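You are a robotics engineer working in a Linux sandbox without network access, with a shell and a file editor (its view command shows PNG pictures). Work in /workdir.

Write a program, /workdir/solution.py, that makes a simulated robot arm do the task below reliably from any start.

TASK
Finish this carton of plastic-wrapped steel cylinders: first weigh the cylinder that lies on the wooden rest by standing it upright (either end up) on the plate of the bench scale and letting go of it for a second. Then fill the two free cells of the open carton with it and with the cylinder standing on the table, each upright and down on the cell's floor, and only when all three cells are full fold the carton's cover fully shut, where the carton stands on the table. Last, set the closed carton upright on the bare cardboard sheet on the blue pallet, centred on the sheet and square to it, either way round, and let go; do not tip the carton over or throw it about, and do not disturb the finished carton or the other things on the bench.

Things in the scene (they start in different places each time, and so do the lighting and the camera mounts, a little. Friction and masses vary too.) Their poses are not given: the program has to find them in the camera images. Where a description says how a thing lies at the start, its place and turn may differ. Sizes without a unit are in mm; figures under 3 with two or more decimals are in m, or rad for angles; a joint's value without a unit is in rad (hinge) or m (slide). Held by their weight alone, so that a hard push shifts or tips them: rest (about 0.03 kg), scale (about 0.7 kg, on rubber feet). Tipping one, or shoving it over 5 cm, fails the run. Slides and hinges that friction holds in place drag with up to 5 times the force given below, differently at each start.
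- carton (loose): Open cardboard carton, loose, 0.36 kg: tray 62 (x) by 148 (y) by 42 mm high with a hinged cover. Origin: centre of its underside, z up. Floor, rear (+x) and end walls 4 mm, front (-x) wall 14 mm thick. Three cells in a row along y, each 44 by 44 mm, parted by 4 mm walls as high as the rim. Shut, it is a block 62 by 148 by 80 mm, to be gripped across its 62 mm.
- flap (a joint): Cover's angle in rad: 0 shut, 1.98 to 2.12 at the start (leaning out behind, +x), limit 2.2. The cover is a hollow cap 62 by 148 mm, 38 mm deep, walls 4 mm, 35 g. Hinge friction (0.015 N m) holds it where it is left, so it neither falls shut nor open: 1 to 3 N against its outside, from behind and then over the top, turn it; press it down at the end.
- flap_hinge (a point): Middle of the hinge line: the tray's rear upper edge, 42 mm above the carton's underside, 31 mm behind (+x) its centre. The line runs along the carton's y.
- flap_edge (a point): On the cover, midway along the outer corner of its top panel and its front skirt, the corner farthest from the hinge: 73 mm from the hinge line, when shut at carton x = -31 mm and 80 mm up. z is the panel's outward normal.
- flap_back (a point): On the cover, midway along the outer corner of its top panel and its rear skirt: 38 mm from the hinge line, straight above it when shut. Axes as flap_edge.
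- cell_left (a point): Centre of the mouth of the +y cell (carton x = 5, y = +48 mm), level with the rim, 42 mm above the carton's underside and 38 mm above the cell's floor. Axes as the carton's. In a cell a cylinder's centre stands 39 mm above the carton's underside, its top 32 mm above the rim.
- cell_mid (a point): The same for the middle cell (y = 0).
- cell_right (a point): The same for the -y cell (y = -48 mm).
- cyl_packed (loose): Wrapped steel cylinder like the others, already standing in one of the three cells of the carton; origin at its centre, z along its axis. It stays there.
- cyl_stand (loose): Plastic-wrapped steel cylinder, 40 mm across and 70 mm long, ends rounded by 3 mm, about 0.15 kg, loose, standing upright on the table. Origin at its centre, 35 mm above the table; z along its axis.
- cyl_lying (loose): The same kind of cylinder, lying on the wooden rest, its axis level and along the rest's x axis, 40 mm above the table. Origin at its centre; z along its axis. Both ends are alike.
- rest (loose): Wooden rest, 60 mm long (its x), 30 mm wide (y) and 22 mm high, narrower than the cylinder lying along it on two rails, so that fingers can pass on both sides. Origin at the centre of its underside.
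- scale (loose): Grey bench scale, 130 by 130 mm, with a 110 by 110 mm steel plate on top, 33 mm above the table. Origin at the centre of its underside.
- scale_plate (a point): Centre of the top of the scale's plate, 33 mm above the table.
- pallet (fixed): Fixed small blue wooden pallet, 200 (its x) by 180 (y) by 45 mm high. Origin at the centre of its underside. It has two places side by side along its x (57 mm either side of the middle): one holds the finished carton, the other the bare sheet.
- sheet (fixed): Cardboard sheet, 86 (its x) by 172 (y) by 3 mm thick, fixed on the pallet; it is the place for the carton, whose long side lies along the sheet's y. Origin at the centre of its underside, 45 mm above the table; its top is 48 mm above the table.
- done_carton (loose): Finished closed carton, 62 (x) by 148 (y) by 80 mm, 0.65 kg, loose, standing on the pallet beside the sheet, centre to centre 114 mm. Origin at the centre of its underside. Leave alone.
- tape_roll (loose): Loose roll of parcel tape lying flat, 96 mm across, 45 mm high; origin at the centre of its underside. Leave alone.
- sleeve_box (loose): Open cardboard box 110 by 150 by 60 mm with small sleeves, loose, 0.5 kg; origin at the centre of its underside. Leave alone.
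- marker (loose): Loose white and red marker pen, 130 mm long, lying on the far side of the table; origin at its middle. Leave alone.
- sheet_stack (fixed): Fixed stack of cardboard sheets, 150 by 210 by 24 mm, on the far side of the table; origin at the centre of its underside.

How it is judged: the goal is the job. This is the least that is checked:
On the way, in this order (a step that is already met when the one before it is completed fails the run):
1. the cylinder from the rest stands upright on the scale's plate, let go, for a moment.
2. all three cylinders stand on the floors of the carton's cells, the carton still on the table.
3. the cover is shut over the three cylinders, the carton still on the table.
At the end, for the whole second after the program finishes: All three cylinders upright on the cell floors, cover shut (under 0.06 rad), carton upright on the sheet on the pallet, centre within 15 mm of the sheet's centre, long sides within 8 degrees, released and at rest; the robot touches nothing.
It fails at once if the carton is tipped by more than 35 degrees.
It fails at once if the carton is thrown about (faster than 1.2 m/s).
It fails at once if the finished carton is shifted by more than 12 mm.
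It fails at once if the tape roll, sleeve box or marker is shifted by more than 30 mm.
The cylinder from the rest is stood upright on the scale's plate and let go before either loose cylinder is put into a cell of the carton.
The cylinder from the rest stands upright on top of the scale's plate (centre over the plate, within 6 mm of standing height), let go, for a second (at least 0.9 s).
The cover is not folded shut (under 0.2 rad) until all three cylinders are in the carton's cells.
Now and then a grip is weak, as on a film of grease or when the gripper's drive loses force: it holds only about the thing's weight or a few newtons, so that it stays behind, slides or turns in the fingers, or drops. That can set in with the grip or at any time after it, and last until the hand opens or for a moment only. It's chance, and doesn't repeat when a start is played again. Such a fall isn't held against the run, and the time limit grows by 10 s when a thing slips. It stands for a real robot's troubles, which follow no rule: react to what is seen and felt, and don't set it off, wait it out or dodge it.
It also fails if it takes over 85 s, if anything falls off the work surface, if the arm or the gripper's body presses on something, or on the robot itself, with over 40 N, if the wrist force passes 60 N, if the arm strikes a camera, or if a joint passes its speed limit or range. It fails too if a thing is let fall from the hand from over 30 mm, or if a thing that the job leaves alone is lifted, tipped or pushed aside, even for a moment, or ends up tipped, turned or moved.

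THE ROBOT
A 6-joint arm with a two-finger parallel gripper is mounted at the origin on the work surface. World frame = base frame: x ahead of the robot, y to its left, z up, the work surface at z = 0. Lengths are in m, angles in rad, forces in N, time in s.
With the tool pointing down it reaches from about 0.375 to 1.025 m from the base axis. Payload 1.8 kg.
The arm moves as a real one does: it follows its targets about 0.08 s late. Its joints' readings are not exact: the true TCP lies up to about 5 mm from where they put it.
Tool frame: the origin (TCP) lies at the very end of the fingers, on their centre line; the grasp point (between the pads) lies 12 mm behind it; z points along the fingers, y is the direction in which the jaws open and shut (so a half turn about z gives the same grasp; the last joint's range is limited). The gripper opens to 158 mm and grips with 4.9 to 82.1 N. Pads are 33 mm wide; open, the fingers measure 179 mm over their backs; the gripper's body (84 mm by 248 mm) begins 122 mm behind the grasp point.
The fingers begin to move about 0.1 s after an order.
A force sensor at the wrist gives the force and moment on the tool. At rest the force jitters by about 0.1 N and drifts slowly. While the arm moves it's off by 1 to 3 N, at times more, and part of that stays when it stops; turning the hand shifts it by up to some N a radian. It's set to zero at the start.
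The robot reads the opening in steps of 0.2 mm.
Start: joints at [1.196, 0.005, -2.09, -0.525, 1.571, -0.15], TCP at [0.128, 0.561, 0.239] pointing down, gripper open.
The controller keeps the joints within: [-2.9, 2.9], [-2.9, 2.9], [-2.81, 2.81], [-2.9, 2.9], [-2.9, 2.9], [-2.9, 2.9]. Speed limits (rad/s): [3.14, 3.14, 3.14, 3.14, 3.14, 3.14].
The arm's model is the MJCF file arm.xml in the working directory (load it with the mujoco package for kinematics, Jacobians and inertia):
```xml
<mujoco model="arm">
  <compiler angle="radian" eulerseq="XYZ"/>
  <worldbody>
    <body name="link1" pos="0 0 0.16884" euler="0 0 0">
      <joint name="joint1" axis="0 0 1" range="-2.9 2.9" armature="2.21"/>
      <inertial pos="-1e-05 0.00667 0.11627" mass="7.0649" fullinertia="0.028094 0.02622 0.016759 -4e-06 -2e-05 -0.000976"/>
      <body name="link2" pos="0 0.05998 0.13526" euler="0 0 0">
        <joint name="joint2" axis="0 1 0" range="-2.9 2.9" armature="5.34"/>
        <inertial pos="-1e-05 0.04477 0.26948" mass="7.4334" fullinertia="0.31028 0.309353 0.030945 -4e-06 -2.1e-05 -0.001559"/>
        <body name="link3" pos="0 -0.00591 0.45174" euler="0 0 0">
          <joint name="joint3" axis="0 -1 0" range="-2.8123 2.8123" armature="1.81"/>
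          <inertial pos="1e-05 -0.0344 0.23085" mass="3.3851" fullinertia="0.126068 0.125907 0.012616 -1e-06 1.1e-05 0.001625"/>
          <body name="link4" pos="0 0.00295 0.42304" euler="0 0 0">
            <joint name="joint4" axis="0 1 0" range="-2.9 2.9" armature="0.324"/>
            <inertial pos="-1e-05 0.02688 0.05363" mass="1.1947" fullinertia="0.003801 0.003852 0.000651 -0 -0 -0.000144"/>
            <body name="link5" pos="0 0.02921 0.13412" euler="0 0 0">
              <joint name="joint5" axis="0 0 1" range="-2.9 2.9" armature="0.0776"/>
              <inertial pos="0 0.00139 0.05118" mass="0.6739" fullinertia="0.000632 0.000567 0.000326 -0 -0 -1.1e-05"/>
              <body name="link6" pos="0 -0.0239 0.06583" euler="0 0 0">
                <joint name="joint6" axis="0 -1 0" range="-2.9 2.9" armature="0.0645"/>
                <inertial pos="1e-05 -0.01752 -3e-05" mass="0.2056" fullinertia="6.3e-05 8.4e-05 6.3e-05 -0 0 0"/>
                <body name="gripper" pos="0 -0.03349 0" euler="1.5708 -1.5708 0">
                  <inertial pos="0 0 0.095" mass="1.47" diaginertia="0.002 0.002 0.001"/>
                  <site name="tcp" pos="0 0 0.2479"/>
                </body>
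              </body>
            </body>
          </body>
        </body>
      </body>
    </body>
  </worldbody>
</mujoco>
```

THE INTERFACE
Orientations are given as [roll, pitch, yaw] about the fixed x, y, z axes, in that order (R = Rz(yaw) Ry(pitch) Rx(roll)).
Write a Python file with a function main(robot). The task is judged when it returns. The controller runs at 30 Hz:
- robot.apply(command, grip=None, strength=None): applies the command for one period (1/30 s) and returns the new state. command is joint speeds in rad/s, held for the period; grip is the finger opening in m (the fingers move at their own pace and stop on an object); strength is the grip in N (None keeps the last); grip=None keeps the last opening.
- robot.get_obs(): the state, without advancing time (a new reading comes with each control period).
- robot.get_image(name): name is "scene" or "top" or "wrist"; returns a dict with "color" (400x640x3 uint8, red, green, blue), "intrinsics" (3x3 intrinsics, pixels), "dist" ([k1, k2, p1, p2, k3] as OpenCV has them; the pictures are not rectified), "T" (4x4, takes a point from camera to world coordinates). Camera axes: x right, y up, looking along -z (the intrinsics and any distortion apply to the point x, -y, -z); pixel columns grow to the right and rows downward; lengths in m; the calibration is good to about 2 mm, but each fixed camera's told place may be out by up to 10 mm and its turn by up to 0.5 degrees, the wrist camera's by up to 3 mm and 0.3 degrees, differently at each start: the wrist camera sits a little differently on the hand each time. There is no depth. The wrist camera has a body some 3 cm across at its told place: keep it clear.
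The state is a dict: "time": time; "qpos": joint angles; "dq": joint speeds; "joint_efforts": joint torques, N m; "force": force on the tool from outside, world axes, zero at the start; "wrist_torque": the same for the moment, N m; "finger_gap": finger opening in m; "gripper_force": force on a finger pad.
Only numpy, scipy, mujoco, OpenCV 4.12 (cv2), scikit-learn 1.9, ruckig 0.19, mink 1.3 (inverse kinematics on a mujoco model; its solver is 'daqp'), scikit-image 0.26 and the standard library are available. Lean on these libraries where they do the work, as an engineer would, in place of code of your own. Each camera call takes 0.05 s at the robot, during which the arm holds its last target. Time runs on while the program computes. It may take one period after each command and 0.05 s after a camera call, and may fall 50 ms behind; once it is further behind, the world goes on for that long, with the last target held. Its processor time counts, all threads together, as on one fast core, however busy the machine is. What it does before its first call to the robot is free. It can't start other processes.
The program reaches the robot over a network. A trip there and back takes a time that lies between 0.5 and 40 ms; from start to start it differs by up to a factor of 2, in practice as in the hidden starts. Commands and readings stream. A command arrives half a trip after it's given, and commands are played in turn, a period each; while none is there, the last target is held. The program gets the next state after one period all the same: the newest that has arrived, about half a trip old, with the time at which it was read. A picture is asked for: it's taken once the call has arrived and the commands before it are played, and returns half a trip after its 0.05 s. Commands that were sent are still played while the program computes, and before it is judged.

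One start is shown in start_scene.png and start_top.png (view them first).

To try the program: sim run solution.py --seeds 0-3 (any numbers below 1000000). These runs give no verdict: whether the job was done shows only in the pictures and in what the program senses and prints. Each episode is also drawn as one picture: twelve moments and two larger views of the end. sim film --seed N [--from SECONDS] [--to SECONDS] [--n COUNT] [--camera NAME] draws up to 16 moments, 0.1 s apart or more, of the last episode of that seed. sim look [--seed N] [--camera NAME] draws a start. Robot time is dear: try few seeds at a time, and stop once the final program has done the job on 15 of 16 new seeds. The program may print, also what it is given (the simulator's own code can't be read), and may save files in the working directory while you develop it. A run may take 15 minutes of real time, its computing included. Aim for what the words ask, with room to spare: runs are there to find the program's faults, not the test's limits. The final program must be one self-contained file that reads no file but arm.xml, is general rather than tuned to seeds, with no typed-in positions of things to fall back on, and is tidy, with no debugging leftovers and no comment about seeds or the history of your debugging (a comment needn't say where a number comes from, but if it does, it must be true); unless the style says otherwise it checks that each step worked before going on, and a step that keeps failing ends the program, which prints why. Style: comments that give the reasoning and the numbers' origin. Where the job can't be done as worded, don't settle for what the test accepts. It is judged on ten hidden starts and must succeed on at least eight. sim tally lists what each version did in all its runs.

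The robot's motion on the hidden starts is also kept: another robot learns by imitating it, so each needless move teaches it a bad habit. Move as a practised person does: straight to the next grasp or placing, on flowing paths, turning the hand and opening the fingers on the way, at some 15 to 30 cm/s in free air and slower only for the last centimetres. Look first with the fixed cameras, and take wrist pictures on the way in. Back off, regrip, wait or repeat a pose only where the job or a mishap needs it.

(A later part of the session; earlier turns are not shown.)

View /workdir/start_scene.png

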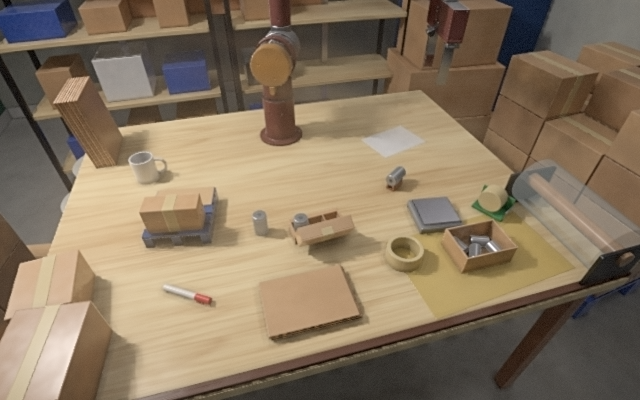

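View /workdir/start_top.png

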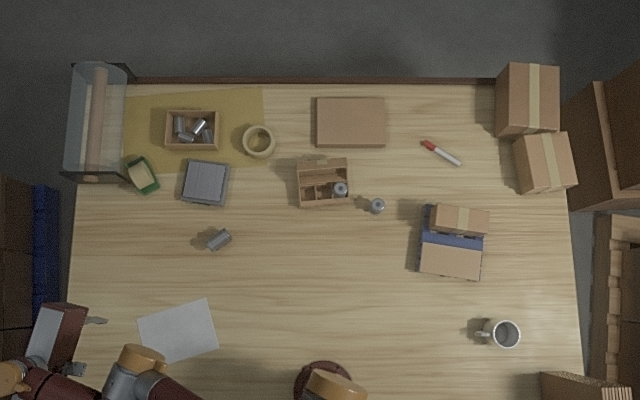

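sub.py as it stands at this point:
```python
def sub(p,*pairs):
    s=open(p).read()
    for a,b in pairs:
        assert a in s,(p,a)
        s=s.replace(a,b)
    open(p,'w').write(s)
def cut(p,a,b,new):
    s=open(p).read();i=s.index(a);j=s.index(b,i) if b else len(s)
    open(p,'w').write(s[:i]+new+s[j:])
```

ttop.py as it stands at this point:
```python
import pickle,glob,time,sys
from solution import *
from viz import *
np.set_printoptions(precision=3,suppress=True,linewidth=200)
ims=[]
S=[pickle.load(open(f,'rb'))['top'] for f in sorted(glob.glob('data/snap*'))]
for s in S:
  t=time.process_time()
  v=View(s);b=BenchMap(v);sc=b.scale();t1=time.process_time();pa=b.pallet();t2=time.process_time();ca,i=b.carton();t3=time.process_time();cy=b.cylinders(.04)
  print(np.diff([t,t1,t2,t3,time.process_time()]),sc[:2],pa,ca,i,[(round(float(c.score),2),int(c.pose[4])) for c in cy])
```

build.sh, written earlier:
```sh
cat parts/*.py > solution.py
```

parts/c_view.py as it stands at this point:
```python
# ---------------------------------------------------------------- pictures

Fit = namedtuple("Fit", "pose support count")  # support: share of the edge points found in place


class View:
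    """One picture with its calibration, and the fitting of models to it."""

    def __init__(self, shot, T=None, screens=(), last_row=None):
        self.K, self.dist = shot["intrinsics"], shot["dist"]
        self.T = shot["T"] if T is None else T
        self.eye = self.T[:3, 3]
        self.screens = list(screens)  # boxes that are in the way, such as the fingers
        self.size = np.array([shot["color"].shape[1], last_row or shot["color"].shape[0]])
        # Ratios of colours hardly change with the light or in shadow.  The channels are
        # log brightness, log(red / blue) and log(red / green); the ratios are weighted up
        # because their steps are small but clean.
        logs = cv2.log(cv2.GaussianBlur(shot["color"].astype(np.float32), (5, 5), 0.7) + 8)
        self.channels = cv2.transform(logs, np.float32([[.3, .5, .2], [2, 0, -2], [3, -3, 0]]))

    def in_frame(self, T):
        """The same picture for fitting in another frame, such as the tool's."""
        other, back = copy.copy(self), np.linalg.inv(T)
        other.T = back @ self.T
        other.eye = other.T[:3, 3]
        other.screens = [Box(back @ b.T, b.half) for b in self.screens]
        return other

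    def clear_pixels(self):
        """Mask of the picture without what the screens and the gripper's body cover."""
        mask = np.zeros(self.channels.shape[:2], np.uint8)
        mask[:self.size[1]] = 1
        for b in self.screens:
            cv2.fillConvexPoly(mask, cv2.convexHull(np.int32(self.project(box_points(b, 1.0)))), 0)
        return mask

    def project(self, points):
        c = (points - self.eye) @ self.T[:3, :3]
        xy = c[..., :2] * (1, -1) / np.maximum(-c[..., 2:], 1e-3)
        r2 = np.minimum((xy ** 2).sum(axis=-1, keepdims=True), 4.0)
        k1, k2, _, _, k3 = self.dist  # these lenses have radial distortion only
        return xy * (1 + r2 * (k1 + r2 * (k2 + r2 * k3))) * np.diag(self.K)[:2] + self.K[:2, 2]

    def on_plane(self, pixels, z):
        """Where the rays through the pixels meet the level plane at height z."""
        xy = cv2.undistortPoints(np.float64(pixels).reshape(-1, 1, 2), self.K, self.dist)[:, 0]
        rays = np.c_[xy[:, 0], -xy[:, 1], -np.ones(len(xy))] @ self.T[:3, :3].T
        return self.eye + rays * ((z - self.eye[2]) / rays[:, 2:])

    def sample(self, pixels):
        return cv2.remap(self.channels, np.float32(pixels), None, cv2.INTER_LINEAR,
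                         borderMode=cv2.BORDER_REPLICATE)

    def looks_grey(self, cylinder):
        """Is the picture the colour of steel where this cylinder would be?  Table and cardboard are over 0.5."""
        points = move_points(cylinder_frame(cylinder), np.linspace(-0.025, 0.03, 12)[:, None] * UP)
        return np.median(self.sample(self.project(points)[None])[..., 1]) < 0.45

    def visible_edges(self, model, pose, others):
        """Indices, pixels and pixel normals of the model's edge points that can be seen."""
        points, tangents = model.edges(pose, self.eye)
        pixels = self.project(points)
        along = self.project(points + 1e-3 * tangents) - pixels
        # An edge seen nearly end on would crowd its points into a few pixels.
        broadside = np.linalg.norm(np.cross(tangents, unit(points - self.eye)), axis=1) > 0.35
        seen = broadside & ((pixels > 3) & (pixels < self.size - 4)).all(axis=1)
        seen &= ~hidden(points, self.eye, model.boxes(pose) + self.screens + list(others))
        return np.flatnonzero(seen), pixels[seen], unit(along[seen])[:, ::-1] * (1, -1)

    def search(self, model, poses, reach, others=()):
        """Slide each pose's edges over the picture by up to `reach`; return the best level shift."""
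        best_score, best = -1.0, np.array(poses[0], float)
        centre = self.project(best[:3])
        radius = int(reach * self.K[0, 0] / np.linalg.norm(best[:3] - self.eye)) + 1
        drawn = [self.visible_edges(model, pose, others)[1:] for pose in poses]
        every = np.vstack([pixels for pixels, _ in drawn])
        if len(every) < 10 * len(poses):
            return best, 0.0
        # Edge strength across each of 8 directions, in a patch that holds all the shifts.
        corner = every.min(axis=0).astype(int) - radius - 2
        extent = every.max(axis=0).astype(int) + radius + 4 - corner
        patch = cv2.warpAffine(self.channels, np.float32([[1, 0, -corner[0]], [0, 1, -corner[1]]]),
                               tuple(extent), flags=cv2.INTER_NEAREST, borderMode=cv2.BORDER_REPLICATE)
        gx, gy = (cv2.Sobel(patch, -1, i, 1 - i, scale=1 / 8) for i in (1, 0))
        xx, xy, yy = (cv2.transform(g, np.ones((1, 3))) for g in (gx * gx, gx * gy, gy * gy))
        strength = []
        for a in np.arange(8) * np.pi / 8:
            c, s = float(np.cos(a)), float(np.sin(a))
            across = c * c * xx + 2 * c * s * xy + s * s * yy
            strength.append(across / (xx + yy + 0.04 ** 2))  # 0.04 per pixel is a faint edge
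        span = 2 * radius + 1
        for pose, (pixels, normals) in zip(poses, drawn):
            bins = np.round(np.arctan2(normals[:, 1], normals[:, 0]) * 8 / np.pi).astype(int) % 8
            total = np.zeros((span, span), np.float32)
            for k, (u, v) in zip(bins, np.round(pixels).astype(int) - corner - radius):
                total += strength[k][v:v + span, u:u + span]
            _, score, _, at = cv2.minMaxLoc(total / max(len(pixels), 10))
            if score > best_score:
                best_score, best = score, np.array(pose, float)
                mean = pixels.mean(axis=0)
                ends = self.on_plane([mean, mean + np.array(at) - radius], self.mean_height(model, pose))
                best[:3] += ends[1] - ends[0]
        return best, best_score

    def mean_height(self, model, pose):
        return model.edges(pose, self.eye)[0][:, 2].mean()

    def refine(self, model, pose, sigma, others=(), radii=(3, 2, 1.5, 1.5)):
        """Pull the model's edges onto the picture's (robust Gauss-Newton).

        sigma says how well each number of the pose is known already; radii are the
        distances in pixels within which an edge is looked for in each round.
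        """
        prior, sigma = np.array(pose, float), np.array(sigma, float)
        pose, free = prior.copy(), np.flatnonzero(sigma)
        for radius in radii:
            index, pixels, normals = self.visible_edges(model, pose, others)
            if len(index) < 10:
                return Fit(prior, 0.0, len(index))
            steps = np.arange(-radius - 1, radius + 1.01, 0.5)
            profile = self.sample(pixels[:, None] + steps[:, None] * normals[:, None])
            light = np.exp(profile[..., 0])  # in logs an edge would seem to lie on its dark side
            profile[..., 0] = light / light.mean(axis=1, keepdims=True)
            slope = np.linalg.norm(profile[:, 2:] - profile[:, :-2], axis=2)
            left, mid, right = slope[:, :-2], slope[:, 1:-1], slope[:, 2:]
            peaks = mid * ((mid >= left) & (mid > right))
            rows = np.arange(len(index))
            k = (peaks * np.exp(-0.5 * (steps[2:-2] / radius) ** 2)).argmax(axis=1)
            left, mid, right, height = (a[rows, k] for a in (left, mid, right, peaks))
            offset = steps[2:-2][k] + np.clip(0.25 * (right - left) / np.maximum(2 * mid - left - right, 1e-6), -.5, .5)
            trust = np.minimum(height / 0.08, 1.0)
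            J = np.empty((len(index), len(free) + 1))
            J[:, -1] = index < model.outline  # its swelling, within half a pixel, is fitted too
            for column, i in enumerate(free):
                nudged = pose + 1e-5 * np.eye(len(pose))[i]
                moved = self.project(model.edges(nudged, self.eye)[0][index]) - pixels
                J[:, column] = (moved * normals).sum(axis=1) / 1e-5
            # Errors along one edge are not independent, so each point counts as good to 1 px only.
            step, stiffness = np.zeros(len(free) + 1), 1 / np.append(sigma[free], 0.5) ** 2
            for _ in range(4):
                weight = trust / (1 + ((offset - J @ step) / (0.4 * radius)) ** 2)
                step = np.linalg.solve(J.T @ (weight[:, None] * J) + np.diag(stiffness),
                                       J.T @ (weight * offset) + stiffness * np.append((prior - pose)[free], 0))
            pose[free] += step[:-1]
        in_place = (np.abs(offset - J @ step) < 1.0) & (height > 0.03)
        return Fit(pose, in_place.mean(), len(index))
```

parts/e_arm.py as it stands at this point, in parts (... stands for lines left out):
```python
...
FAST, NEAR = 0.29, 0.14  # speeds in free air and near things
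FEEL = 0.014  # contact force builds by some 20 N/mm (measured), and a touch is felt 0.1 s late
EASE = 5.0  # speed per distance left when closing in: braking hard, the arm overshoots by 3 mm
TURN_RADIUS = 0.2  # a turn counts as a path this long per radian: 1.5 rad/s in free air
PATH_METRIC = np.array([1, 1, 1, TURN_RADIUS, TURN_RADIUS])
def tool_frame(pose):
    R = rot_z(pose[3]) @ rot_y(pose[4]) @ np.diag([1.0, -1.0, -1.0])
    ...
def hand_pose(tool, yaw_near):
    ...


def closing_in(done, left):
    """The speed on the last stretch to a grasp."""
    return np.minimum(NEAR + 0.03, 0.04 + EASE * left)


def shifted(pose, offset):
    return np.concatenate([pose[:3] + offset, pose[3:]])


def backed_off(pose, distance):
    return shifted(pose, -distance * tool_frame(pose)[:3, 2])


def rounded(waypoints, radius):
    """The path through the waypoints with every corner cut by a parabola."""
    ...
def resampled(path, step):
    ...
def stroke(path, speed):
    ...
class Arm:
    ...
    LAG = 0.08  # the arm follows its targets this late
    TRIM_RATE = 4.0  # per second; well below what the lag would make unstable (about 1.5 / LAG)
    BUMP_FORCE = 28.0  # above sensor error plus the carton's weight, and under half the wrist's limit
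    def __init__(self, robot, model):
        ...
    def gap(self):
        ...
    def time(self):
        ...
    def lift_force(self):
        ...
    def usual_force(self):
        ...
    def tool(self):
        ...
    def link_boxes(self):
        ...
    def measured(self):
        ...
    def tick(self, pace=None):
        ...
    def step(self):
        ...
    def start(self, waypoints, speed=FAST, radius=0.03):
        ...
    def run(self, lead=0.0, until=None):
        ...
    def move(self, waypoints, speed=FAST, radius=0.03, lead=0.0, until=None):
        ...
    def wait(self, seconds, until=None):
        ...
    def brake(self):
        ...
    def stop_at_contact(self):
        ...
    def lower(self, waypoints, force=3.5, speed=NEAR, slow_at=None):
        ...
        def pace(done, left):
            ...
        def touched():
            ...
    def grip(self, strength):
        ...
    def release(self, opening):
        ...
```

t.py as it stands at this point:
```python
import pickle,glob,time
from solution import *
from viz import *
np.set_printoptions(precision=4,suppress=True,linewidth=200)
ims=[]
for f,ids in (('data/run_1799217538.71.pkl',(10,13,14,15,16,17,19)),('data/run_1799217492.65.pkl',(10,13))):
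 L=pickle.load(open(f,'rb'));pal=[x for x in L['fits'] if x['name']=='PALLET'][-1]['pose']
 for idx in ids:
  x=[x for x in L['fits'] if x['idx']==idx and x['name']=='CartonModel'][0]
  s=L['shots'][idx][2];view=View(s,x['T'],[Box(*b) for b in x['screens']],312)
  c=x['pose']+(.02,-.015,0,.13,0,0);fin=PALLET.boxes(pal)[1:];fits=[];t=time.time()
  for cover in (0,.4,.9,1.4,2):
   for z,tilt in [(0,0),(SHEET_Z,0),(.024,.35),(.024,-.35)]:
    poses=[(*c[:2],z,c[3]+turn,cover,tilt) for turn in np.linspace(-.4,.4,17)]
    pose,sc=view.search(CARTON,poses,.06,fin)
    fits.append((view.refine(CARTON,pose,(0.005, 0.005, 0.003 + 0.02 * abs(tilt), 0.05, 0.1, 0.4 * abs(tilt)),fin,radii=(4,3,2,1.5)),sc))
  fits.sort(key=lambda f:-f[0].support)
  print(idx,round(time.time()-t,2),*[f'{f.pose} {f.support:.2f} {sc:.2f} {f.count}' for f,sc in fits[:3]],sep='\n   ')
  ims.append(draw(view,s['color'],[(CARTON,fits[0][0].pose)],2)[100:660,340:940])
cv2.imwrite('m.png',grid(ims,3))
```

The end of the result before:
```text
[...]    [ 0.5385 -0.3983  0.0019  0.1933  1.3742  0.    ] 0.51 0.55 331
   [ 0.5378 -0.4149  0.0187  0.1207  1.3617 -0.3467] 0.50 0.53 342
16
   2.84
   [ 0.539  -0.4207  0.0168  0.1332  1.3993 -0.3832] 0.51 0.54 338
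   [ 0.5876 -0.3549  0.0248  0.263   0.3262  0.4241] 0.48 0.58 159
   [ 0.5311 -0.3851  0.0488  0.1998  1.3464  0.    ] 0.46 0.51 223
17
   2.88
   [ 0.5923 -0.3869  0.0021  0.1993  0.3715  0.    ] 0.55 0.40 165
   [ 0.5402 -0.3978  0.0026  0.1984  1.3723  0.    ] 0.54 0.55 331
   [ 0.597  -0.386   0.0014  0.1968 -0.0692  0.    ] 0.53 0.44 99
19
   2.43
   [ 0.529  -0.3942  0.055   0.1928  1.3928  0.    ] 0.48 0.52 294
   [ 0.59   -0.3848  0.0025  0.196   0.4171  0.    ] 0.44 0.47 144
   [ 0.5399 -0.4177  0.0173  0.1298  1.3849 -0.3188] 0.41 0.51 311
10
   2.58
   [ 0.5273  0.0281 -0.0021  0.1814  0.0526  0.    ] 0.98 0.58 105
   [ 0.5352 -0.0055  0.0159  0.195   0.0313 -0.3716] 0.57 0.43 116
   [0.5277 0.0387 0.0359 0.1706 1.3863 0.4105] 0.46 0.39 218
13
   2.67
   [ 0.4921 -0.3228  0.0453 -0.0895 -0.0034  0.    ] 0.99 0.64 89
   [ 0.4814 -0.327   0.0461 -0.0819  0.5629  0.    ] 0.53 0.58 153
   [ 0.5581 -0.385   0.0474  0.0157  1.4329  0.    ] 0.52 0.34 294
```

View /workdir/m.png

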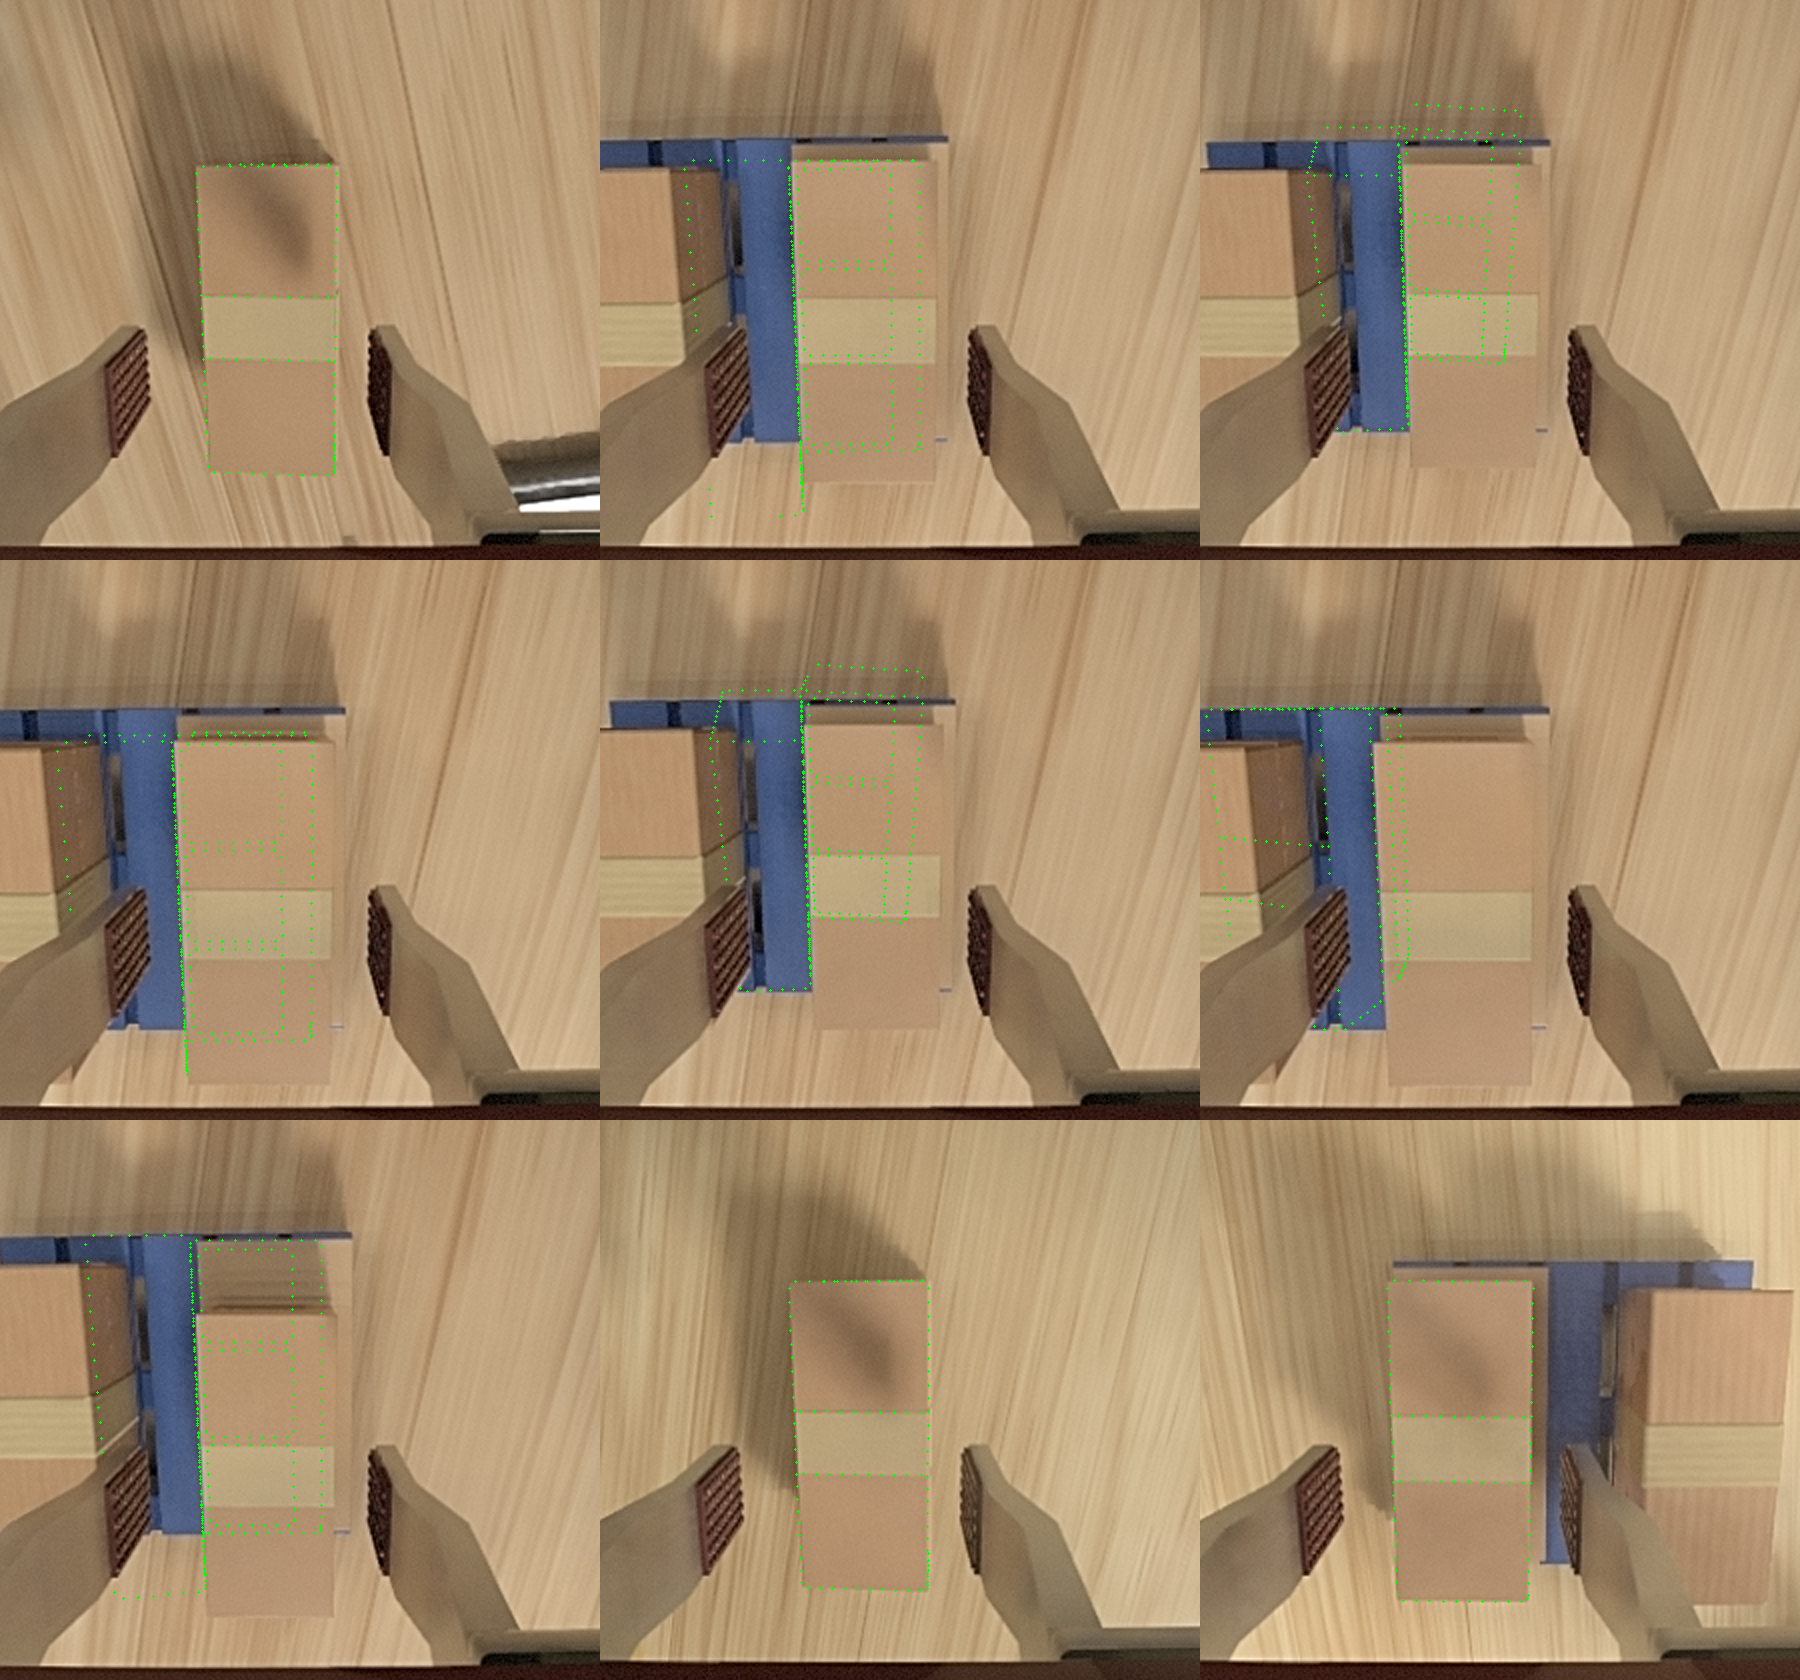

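```bash
cd /workdir; python - <<'E'
from sub import *
sub('parts/c_view.py',("""        return np.flatnonzero(seen), pixels[seen], unit(along[seen])[:, ::-1] * (1, -1)
""","""        # Edges that lie in line with each other count once: one point is kept per 4 mm square.
        index = np.flatnonzero(seen)
        square = max(0.004 * self.K[0, 0] / np.linalg.norm(points[0] - self.eye), 1) if model.boxes(pose) else 0.5
        index = index[np.unique((pixels[index] // square) @ (1, 4096), return_index=True)[1]]
        return index, pixels[index], unit(along[index])[:, ::-1] * (1, -1)
"""),
("        strength = []\n","        # Measured against the strongest edge close by, faint and bold edges count alike.\n        nearby = cv2.dilate(xx + yy, np.ones((3, 3))) + 0.025 ** 2  # below that it is noise and wood grain\n        strength = []\n"),
("across / (xx + yy + 0.04 ** 2))  # 0.04 per pixel is a faint edge","across / nearby)"))
E
sh build.sh; python t.py; python ttop.py | cut -c26-130
```

View /workdir/m.png

```text
10
   2.46
   [ 0.5227 -0.0163 -0.0025 -0.2269  0.0596  0.    ] 0.91 0.54 97
   [ 0.5273  0.0064  0.0266 -0.2444  0.0678  0.3484] 0.60 0.41 88
   [ 0.5209 -0.0162 -0.0046 -0.2209  0.3172  0.    ] 0.59 0.33 143
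13
   2.61
   [ 0.5255 -0.4181  0.0483  0.1892 -0.0062  0.    ] 0.54 0.45 89
   [ 0.5302 -0.4078  0.0034  0.1894  0.035   0.    ] 0.46 0.32 89
   [ 0.5074 -0.3795  0.0065  0.1964  0.5106  0.    ] 0.41 0.37 156
14
   2.52
   [ 0.5201 -0.3881  0.047   0.1807 -0.0312  0.    ] 0.59 0.43 94
   [ 0.5954 -0.3565  0.018   0.2567 -0.0868  0.3388] 0.49 0.42 79
   [ 0.5112 -0.3987  0.0039  0.1976  0.5116  0.    ] 0.47 0.38 149
15
   2.72
   [ 0.5896 -0.387   0.0503  0.1965  2.0683  0.    ] 0.39 0.26 218
   [ 0.59   -0.362   0.0218  0.2546  2.0213  0.2936] 0.38 0.25 146
   [ 0.5433 -0.4639  0.0342  0.088   1.3634  0.3843] 0.37 0.28 223
16
   2.66
   [ 0.5212 -0.3873  0.0464  0.1992  0.0116  0.    ] 0.74 0.41 95
   [ 0.5968 -0.3578  0.0173  0.2506 -0.1063  0.312 ] 0.51 0.42 76
   [ 0.6037 -0.3781 -0.0003  0.1985 -0.1015  0.    ] 0.44 0.42 84
17
   2.46
   [ 0.5365 -0.4323  0.0544  0.2     1.3753  0.    ] 0.41 0.29 210
   [ 0.5414 -0.3978 -0.0035  0.2003  1.3769  0.    ] 0.39 0.32 221
   [ 0.5888 -0.3722  0.0493  0.1983  2.0338  0.    ] 0.39 0.28 204
19
   2.53
   [ 0.5287 -0.4214  0.0478  0.1711 -0.0288  0.    ] 0.53 0.40 88
   [ 0.5048 -0.4292  0.0262  0.1973  0.9066  0.2899] 0.43 0.30 184
   [ 0.5426 -0.4328 -0.0033  0.1519 -0.1077  0.    ] 0.43 0.33 88
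10
   2.67
   [ 0.5266  0.028  -0.0026  0.1827  0.0689  0.    ] 0.96 0.48 96
   [ 0.5305  0.0229  0.0157  0.177  -0.0156 -0.3838] 0.59 0.36 117
   [0.5209 0.0524 0.0169 0.1749 0.1157 0.3073] 0.42 0.43 88
13
   2.65
   [ 0.4921 -0.3228  0.0453 -0.0894 -0.0035  0.    ] 0.99 0.50 88
   [ 0.4815 -0.327   0.0461 -0.0827  0.563   0.    ] 0.52 0.45 151
   [ 0.4879 -0.329   0.0015 -0.0866  0.3166  0.    ] 0.47 0.41 138
 [0.386 0.193] [ 0.582 -0.377  0.     3.33 ] [ 0.529 -0.021  0.    -0.233  2.065  0.   ] 2 [(1.31, 1), (1
 [0.587 0.393] [ 0.429 -0.299  0.    -0.087] [0.52  0.041 0.    0.162 2.02  0.   ] 2 [(1.32, 1), (1.32, 0
 [0.359 0.315] [ 0.432 -0.322  0.     3.305] [ 0.545  0.016  0.    -0.061  1.979  0.   ] 2 [(1.3, 1), (1.
 [0.391 0.215] [ 0.619 -0.362  0.     3.214] [ 0.483  0.028  0.    -0.133  2.047  0.   ] 2 [(1.25, 1), (1
 [0.594 0.302] [ 0.428 -0.306  0.     0.178] [ 0.496  0.034  0.    -0.039  2.048  0.   ] 2 [(1.31, 1), (1
 [0.406 0.319] [ 0.418 -0.389  0.     0.106] [ 0.577 -0.049  0.     0.008  2.005  0.   ] 2 [(1.29, 1), (1
 [0.319 0.348] [ 0.542 -0.276  0.     3.296] [0.429 0.011 0.    0.083 2.07  0.   ] 2 [(1.31, 1), (1.29, 0
 [0.524 0.19 ] [ 0.42  -0.27   0.     3.316] [ 0.516  0.007  0.    -0.119  2.009  0.   ] 2 [(1.3, 1), (1.
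 [0.294 0.327] [ 0.537 -0.368  0.     3.098] [ 0.467  0.051  0.    -0.029  2.048  0.   ] 2 [(1.33, 1), (1
 [0.451 0.152] [ 0.482 -0.24   0.     0.013] [0.588 0.081 0.    0.04  2.056 0.   ] 2 [(1.25, 0), (1.18, 1
 [0.637 0.259] [ 0.511 -0.384  0.     3.194] [ 0.466  0.114  0.    -0.096  2.022  0.   ] 2 [(1.35, 0), (1
 [0.502 0.341] [ 0.388 -0.386  0.     0.12 ] [ 0.569  0.003  0.    -0.275  2.033  0.   ] 2 [(1.31, 1), (1
 [0.641 0.335] [ 0.582 -0.289  0.     0.138] [ 0.53   0.088  0.    -0.114  2.008  0.   ] 2 [(1.32, 1), (1
 [0.578 0.219] [ 0.494 -0.366  0.     0.033] [ 0.543  0.046  0.    -0.267  1.994  0.   ] 2 [(1.31, 1), (1
 [0.546 0.237] [ 0.484 -0.398  0.     0.037] [ 0.485 -0.01   0.    -0.342  2.044  0.   ] 2 [(1.32, 1), (1
 [0.628 0.347] [ 0.616 -0.356  0.     3.296] [0.535 0.152 0.    0.467 2.052 0.   ] 2 [(1.34, 1), (1.32, 0
 [0.493 0.324] [ 0.509 -0.383  0.    -0.04 ] [ 0.479 -0.044  0.    -0.189  2.035  0.   ] 2 [(1.33, 1), (1
 [0.501 0.348] [ 0.56  -0.26   0.     3.024] [0.484 0.064 0.    0.018 2.01  0.   ] 2 [(1.3, 0), (1.3, 1),
 [0.449 0.407] [ 0.498 -0.203  0.     3.172] [0.514 0.11  0.    0.238 2.032 0.   ] 2 [(1.34, 0), (1.23, 1
 [0.449 0.327] [ 0.462 -0.406  0.     0.191] [ 0.512 -0.045  0.    -0.363  2.005  0.   ] 2 [(1.27, 0), (1
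```

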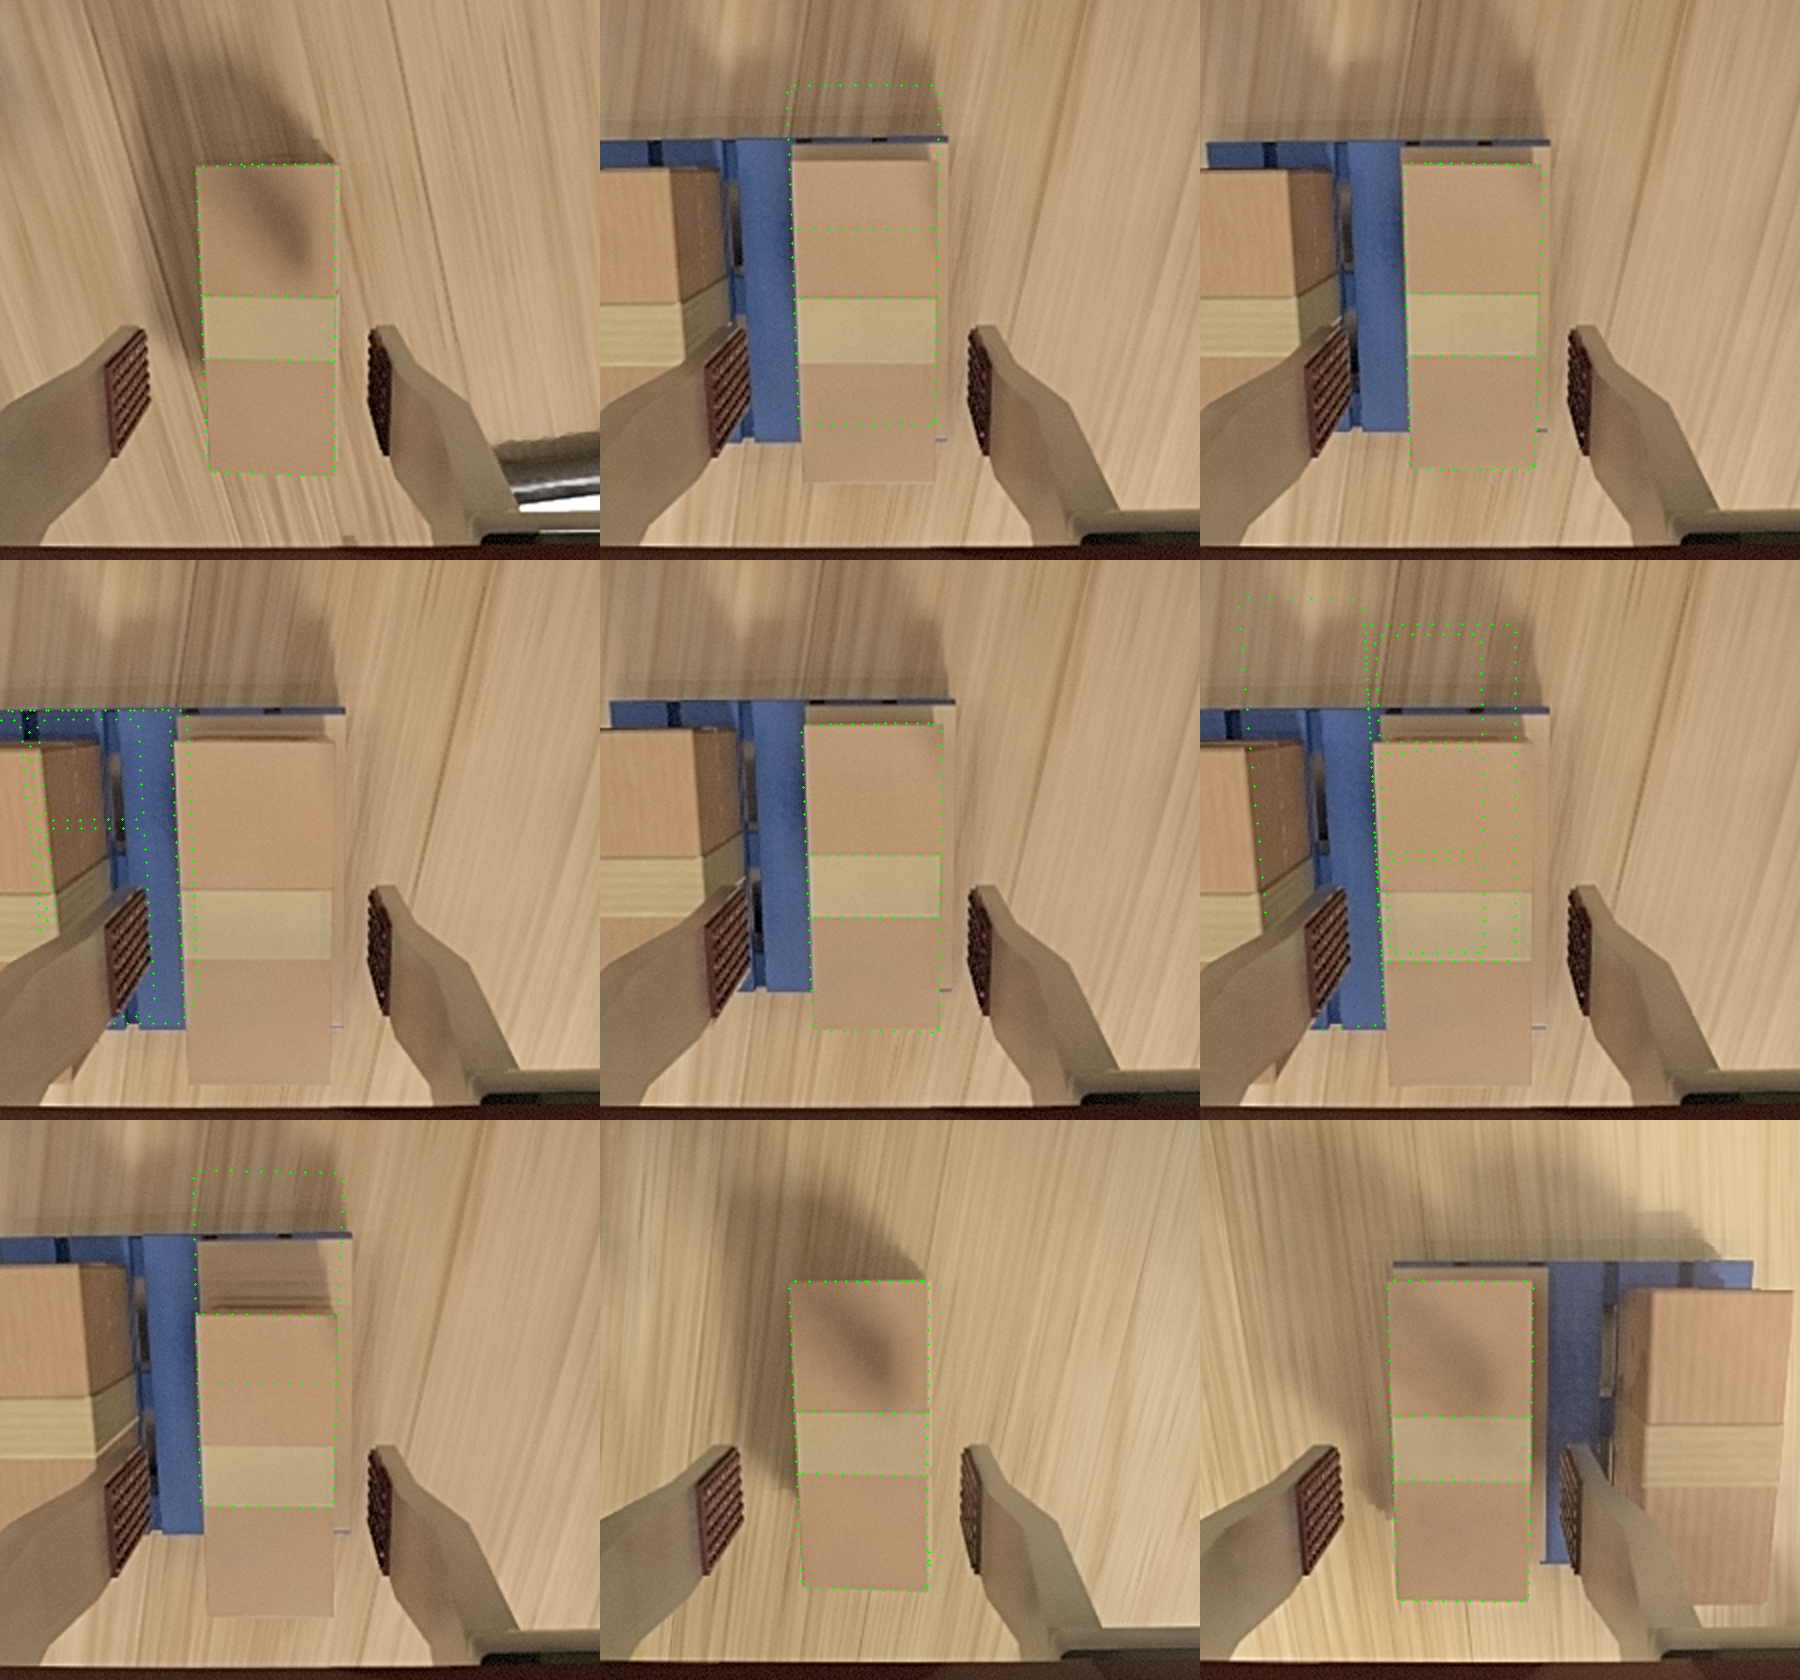

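```bash
cd /workdir; python - <<'E'
from sub import *
p='parts/c_view.py'
cut(p,"        # Edges that lie in line","\n    def search(","        return np.flatnonzero(seen), pixels[seen], unit(along[seen])[:, ::-1] * (1, -1)\n")
cut(p,"        # Measured against the strongest","        strength = []","")
sub(p,("across / nearby)","across / (xx + yy + 0.04 ** 2))  # 0.04 per pixel is a faint edge"),
("    def mean_height(",'''    def search_shut_carton(self, poses, reach, others=()):
        """Like search, but by the cover's pattern of cardboard, tape, cardboard.

        Its plain edges are fainter than the pallet's and would be taken for them.
        """
        red, warm = self.channels[..., 2], self.channels[..., 1] > 0.3
        clear = self.clear_pixels(others) > 0
        # In wrist pictures the tape is a little less red than the table, and cardboard some 0.2 more.
        table = np.percentile(red[clear & warm][::13], 30)
        redness = np.where(clear, np.where(warm, np.clip(red - table, -0.1, 0.3), 0), 0.1).astype(np.float32)
        cell, rim = 0.002, 0.008

        def grid(margin):
            nx, ny = int((0.031 + rim + margin) / cell), int((0.074 + rim + margin) / cell)
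            return np.meshgrid(np.arange(-nx, nx + 1) * cell, np.arange(-ny, ny + 1) * cell)
        x, y = grid(0)
        pattern = np.float32(np.where((abs(x) < 0.031) & (abs(y) < 0.074), np.where(abs(y) < TAPE_HALF, -0.5, 1), 0))
        x, y = grid(reach)
        best, best_score = np.array(poses[0], float), -1.0
        for pose in poses:
            T = carton_frame(pose)
            pixels = self.project(move_points(T, np.dstack([x, y, np.full_like(x, SHUT_Z)])))
            flat = cv2.remap(redness, np.float32(pixels), None, cv2.INTER_LINEAR, borderValue=0.1)
            scores = cv2.matchTemplate(flat, pattern, cv2.TM_CCOEFF_NORMED)
            _, score, _, at = cv2.minMaxLoc(scores)
            if score > best_score:
                shift = (np.array(at) - (np.array(scores.shape[::-1]) - 1) / 2) * cell
                best, best_score = shifted(np.array(pose, float), T[:3, :2] @ shift), score
        return best, best_score

    def mean_height('''),
("def clear_pixels(self):","def clear_pixels(self, others=()):"),("        for b in self.screens:\n            cv2.fill","        for b in self.screens + list(others):\n            cv2.fill"))
cut('parts/e_arm.py',"def shifted(","def backed_off","")
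sub('parts/a_head.py',("def unit(",'''def shifted(pose, offset):
    return np.concatenate([pose[:3] + offset, pose[3:]])


def unit('''))
s=open('t.py').read()
s=s.replace("for cover in (0,.4,.9,1.4,2)","for cover in (0,)").replace("view.search(CARTON,poses,.06,fin)","view.search_shut_carton(poses,.06,fin)").replace("-f[0].support)","-f[0].support-f[1])").replace(",17)",",9)")
open('t.py','w').write(s)
E
sh build.sh; python t.py
```

View /workdir/m.png

```text
10
   0.29
   [ 0.5229 -0.0164 -0.0027 -0.2251  0.0572  0.    ] 0.97 0.79 105
   [ 0.515  -0.0468  0.0269 -0.2875 -0.0808 -0.3395] 0.50 0.74 102
   [ 0.5212  0.0028  0.0333 -0.1584  0.0148  0.3434] 0.48 0.70 89
13
   0.28
   [ 0.5199 -0.3884  0.0475  0.194  -0.0094  0.    ] 0.85 0.85 89
   [ 0.517  -0.3777  0.0475  0.1932  0.0086  0.1451] 0.56 0.82 89
   [ 0.5234 -0.4026  0.0349  0.1465  0.0259 -0.2441] 0.36 0.71 104
14
   0.28
   [ 0.5146 -0.3891  0.0459  0.2004  0.0003  0.    ] 0.57 0.83 99
   [ 0.5222 -0.4015  0.0505  0.1744 -0.0056 -0.1588] 0.68 0.71 99
   [ 0.5148 -0.3667  0.0456  0.2158  0.014   0.2706] 0.43 0.83 88
15
   0.28
   [ 0.5197 -0.3884  0.0468  0.1941 -0.0046  0.    ] 0.87 0.78 86
   [ 0.5159 -0.3711  0.0489  0.1906  0.0046  0.2396] 0.57 0.68 74
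   [ 0.5283 -0.4028  0.0303  0.1393 -0.0793 -0.2656] 0.39 0.66 99
16
   0.28
   [ 0.5212 -0.3874  0.0466  0.1999  0.0125  0.    ] 0.77 0.83 99
   [ 0.5184 -0.3769  0.0467  0.2127  0.0306  0.1368] 0.70 0.76 90
   [ 0.529  -0.4018  0.0292  0.1596 -0.0512 -0.2453] 0.42 0.70 98
17
   0.18
   [ 0.5209 -0.3877  0.0467  0.2005  0.0079  0.    ] 0.87 0.79 86
   [ 0.5322 -0.4019  0.0237  0.137  -0.1008 -0.3027] 0.40 0.66 115
   [ 0.5255 -0.3735  0.0014  0.2053  0.0523  0.    ] 0.26 0.72 107
19
   0.16
   [ 0.5173 -0.3634  0.0468  0.1922  0.005   0.    ] 0.84 0.75 99
   [ 0.5237 -0.3789  0.0219  0.108  -0.0293 -0.298 ] 0.23 0.63 118
   [ 0.5092 -0.3512  0.0009  0.0079  0.0429  0.    ] 0.15 0.65 99
10
   0.28
   [ 0.5274  0.0281 -0.002   0.1818  0.0499  0.    ] 0.98 0.89 105
   [ 0.5353 -0.0018  0.0242  0.1965  0.0177 -0.3361] 0.57 0.83 108
   [0.5266 0.0489 0.0265 0.1739 0.0025 0.3584] 0.58 0.74 89
13
   0.28
   [ 0.4921 -0.3228  0.0453 -0.0897 -0.0049  0.    ] 0.99 0.84 89
   [ 0.4934 -0.3061  0.0376 -0.0624  0.0327  0.1852] 0.62 0.78 88
   [ 0.5011 -0.3097  0.0007 -0.0905  0.0102  0.    ] 0.31 0.74 110
```

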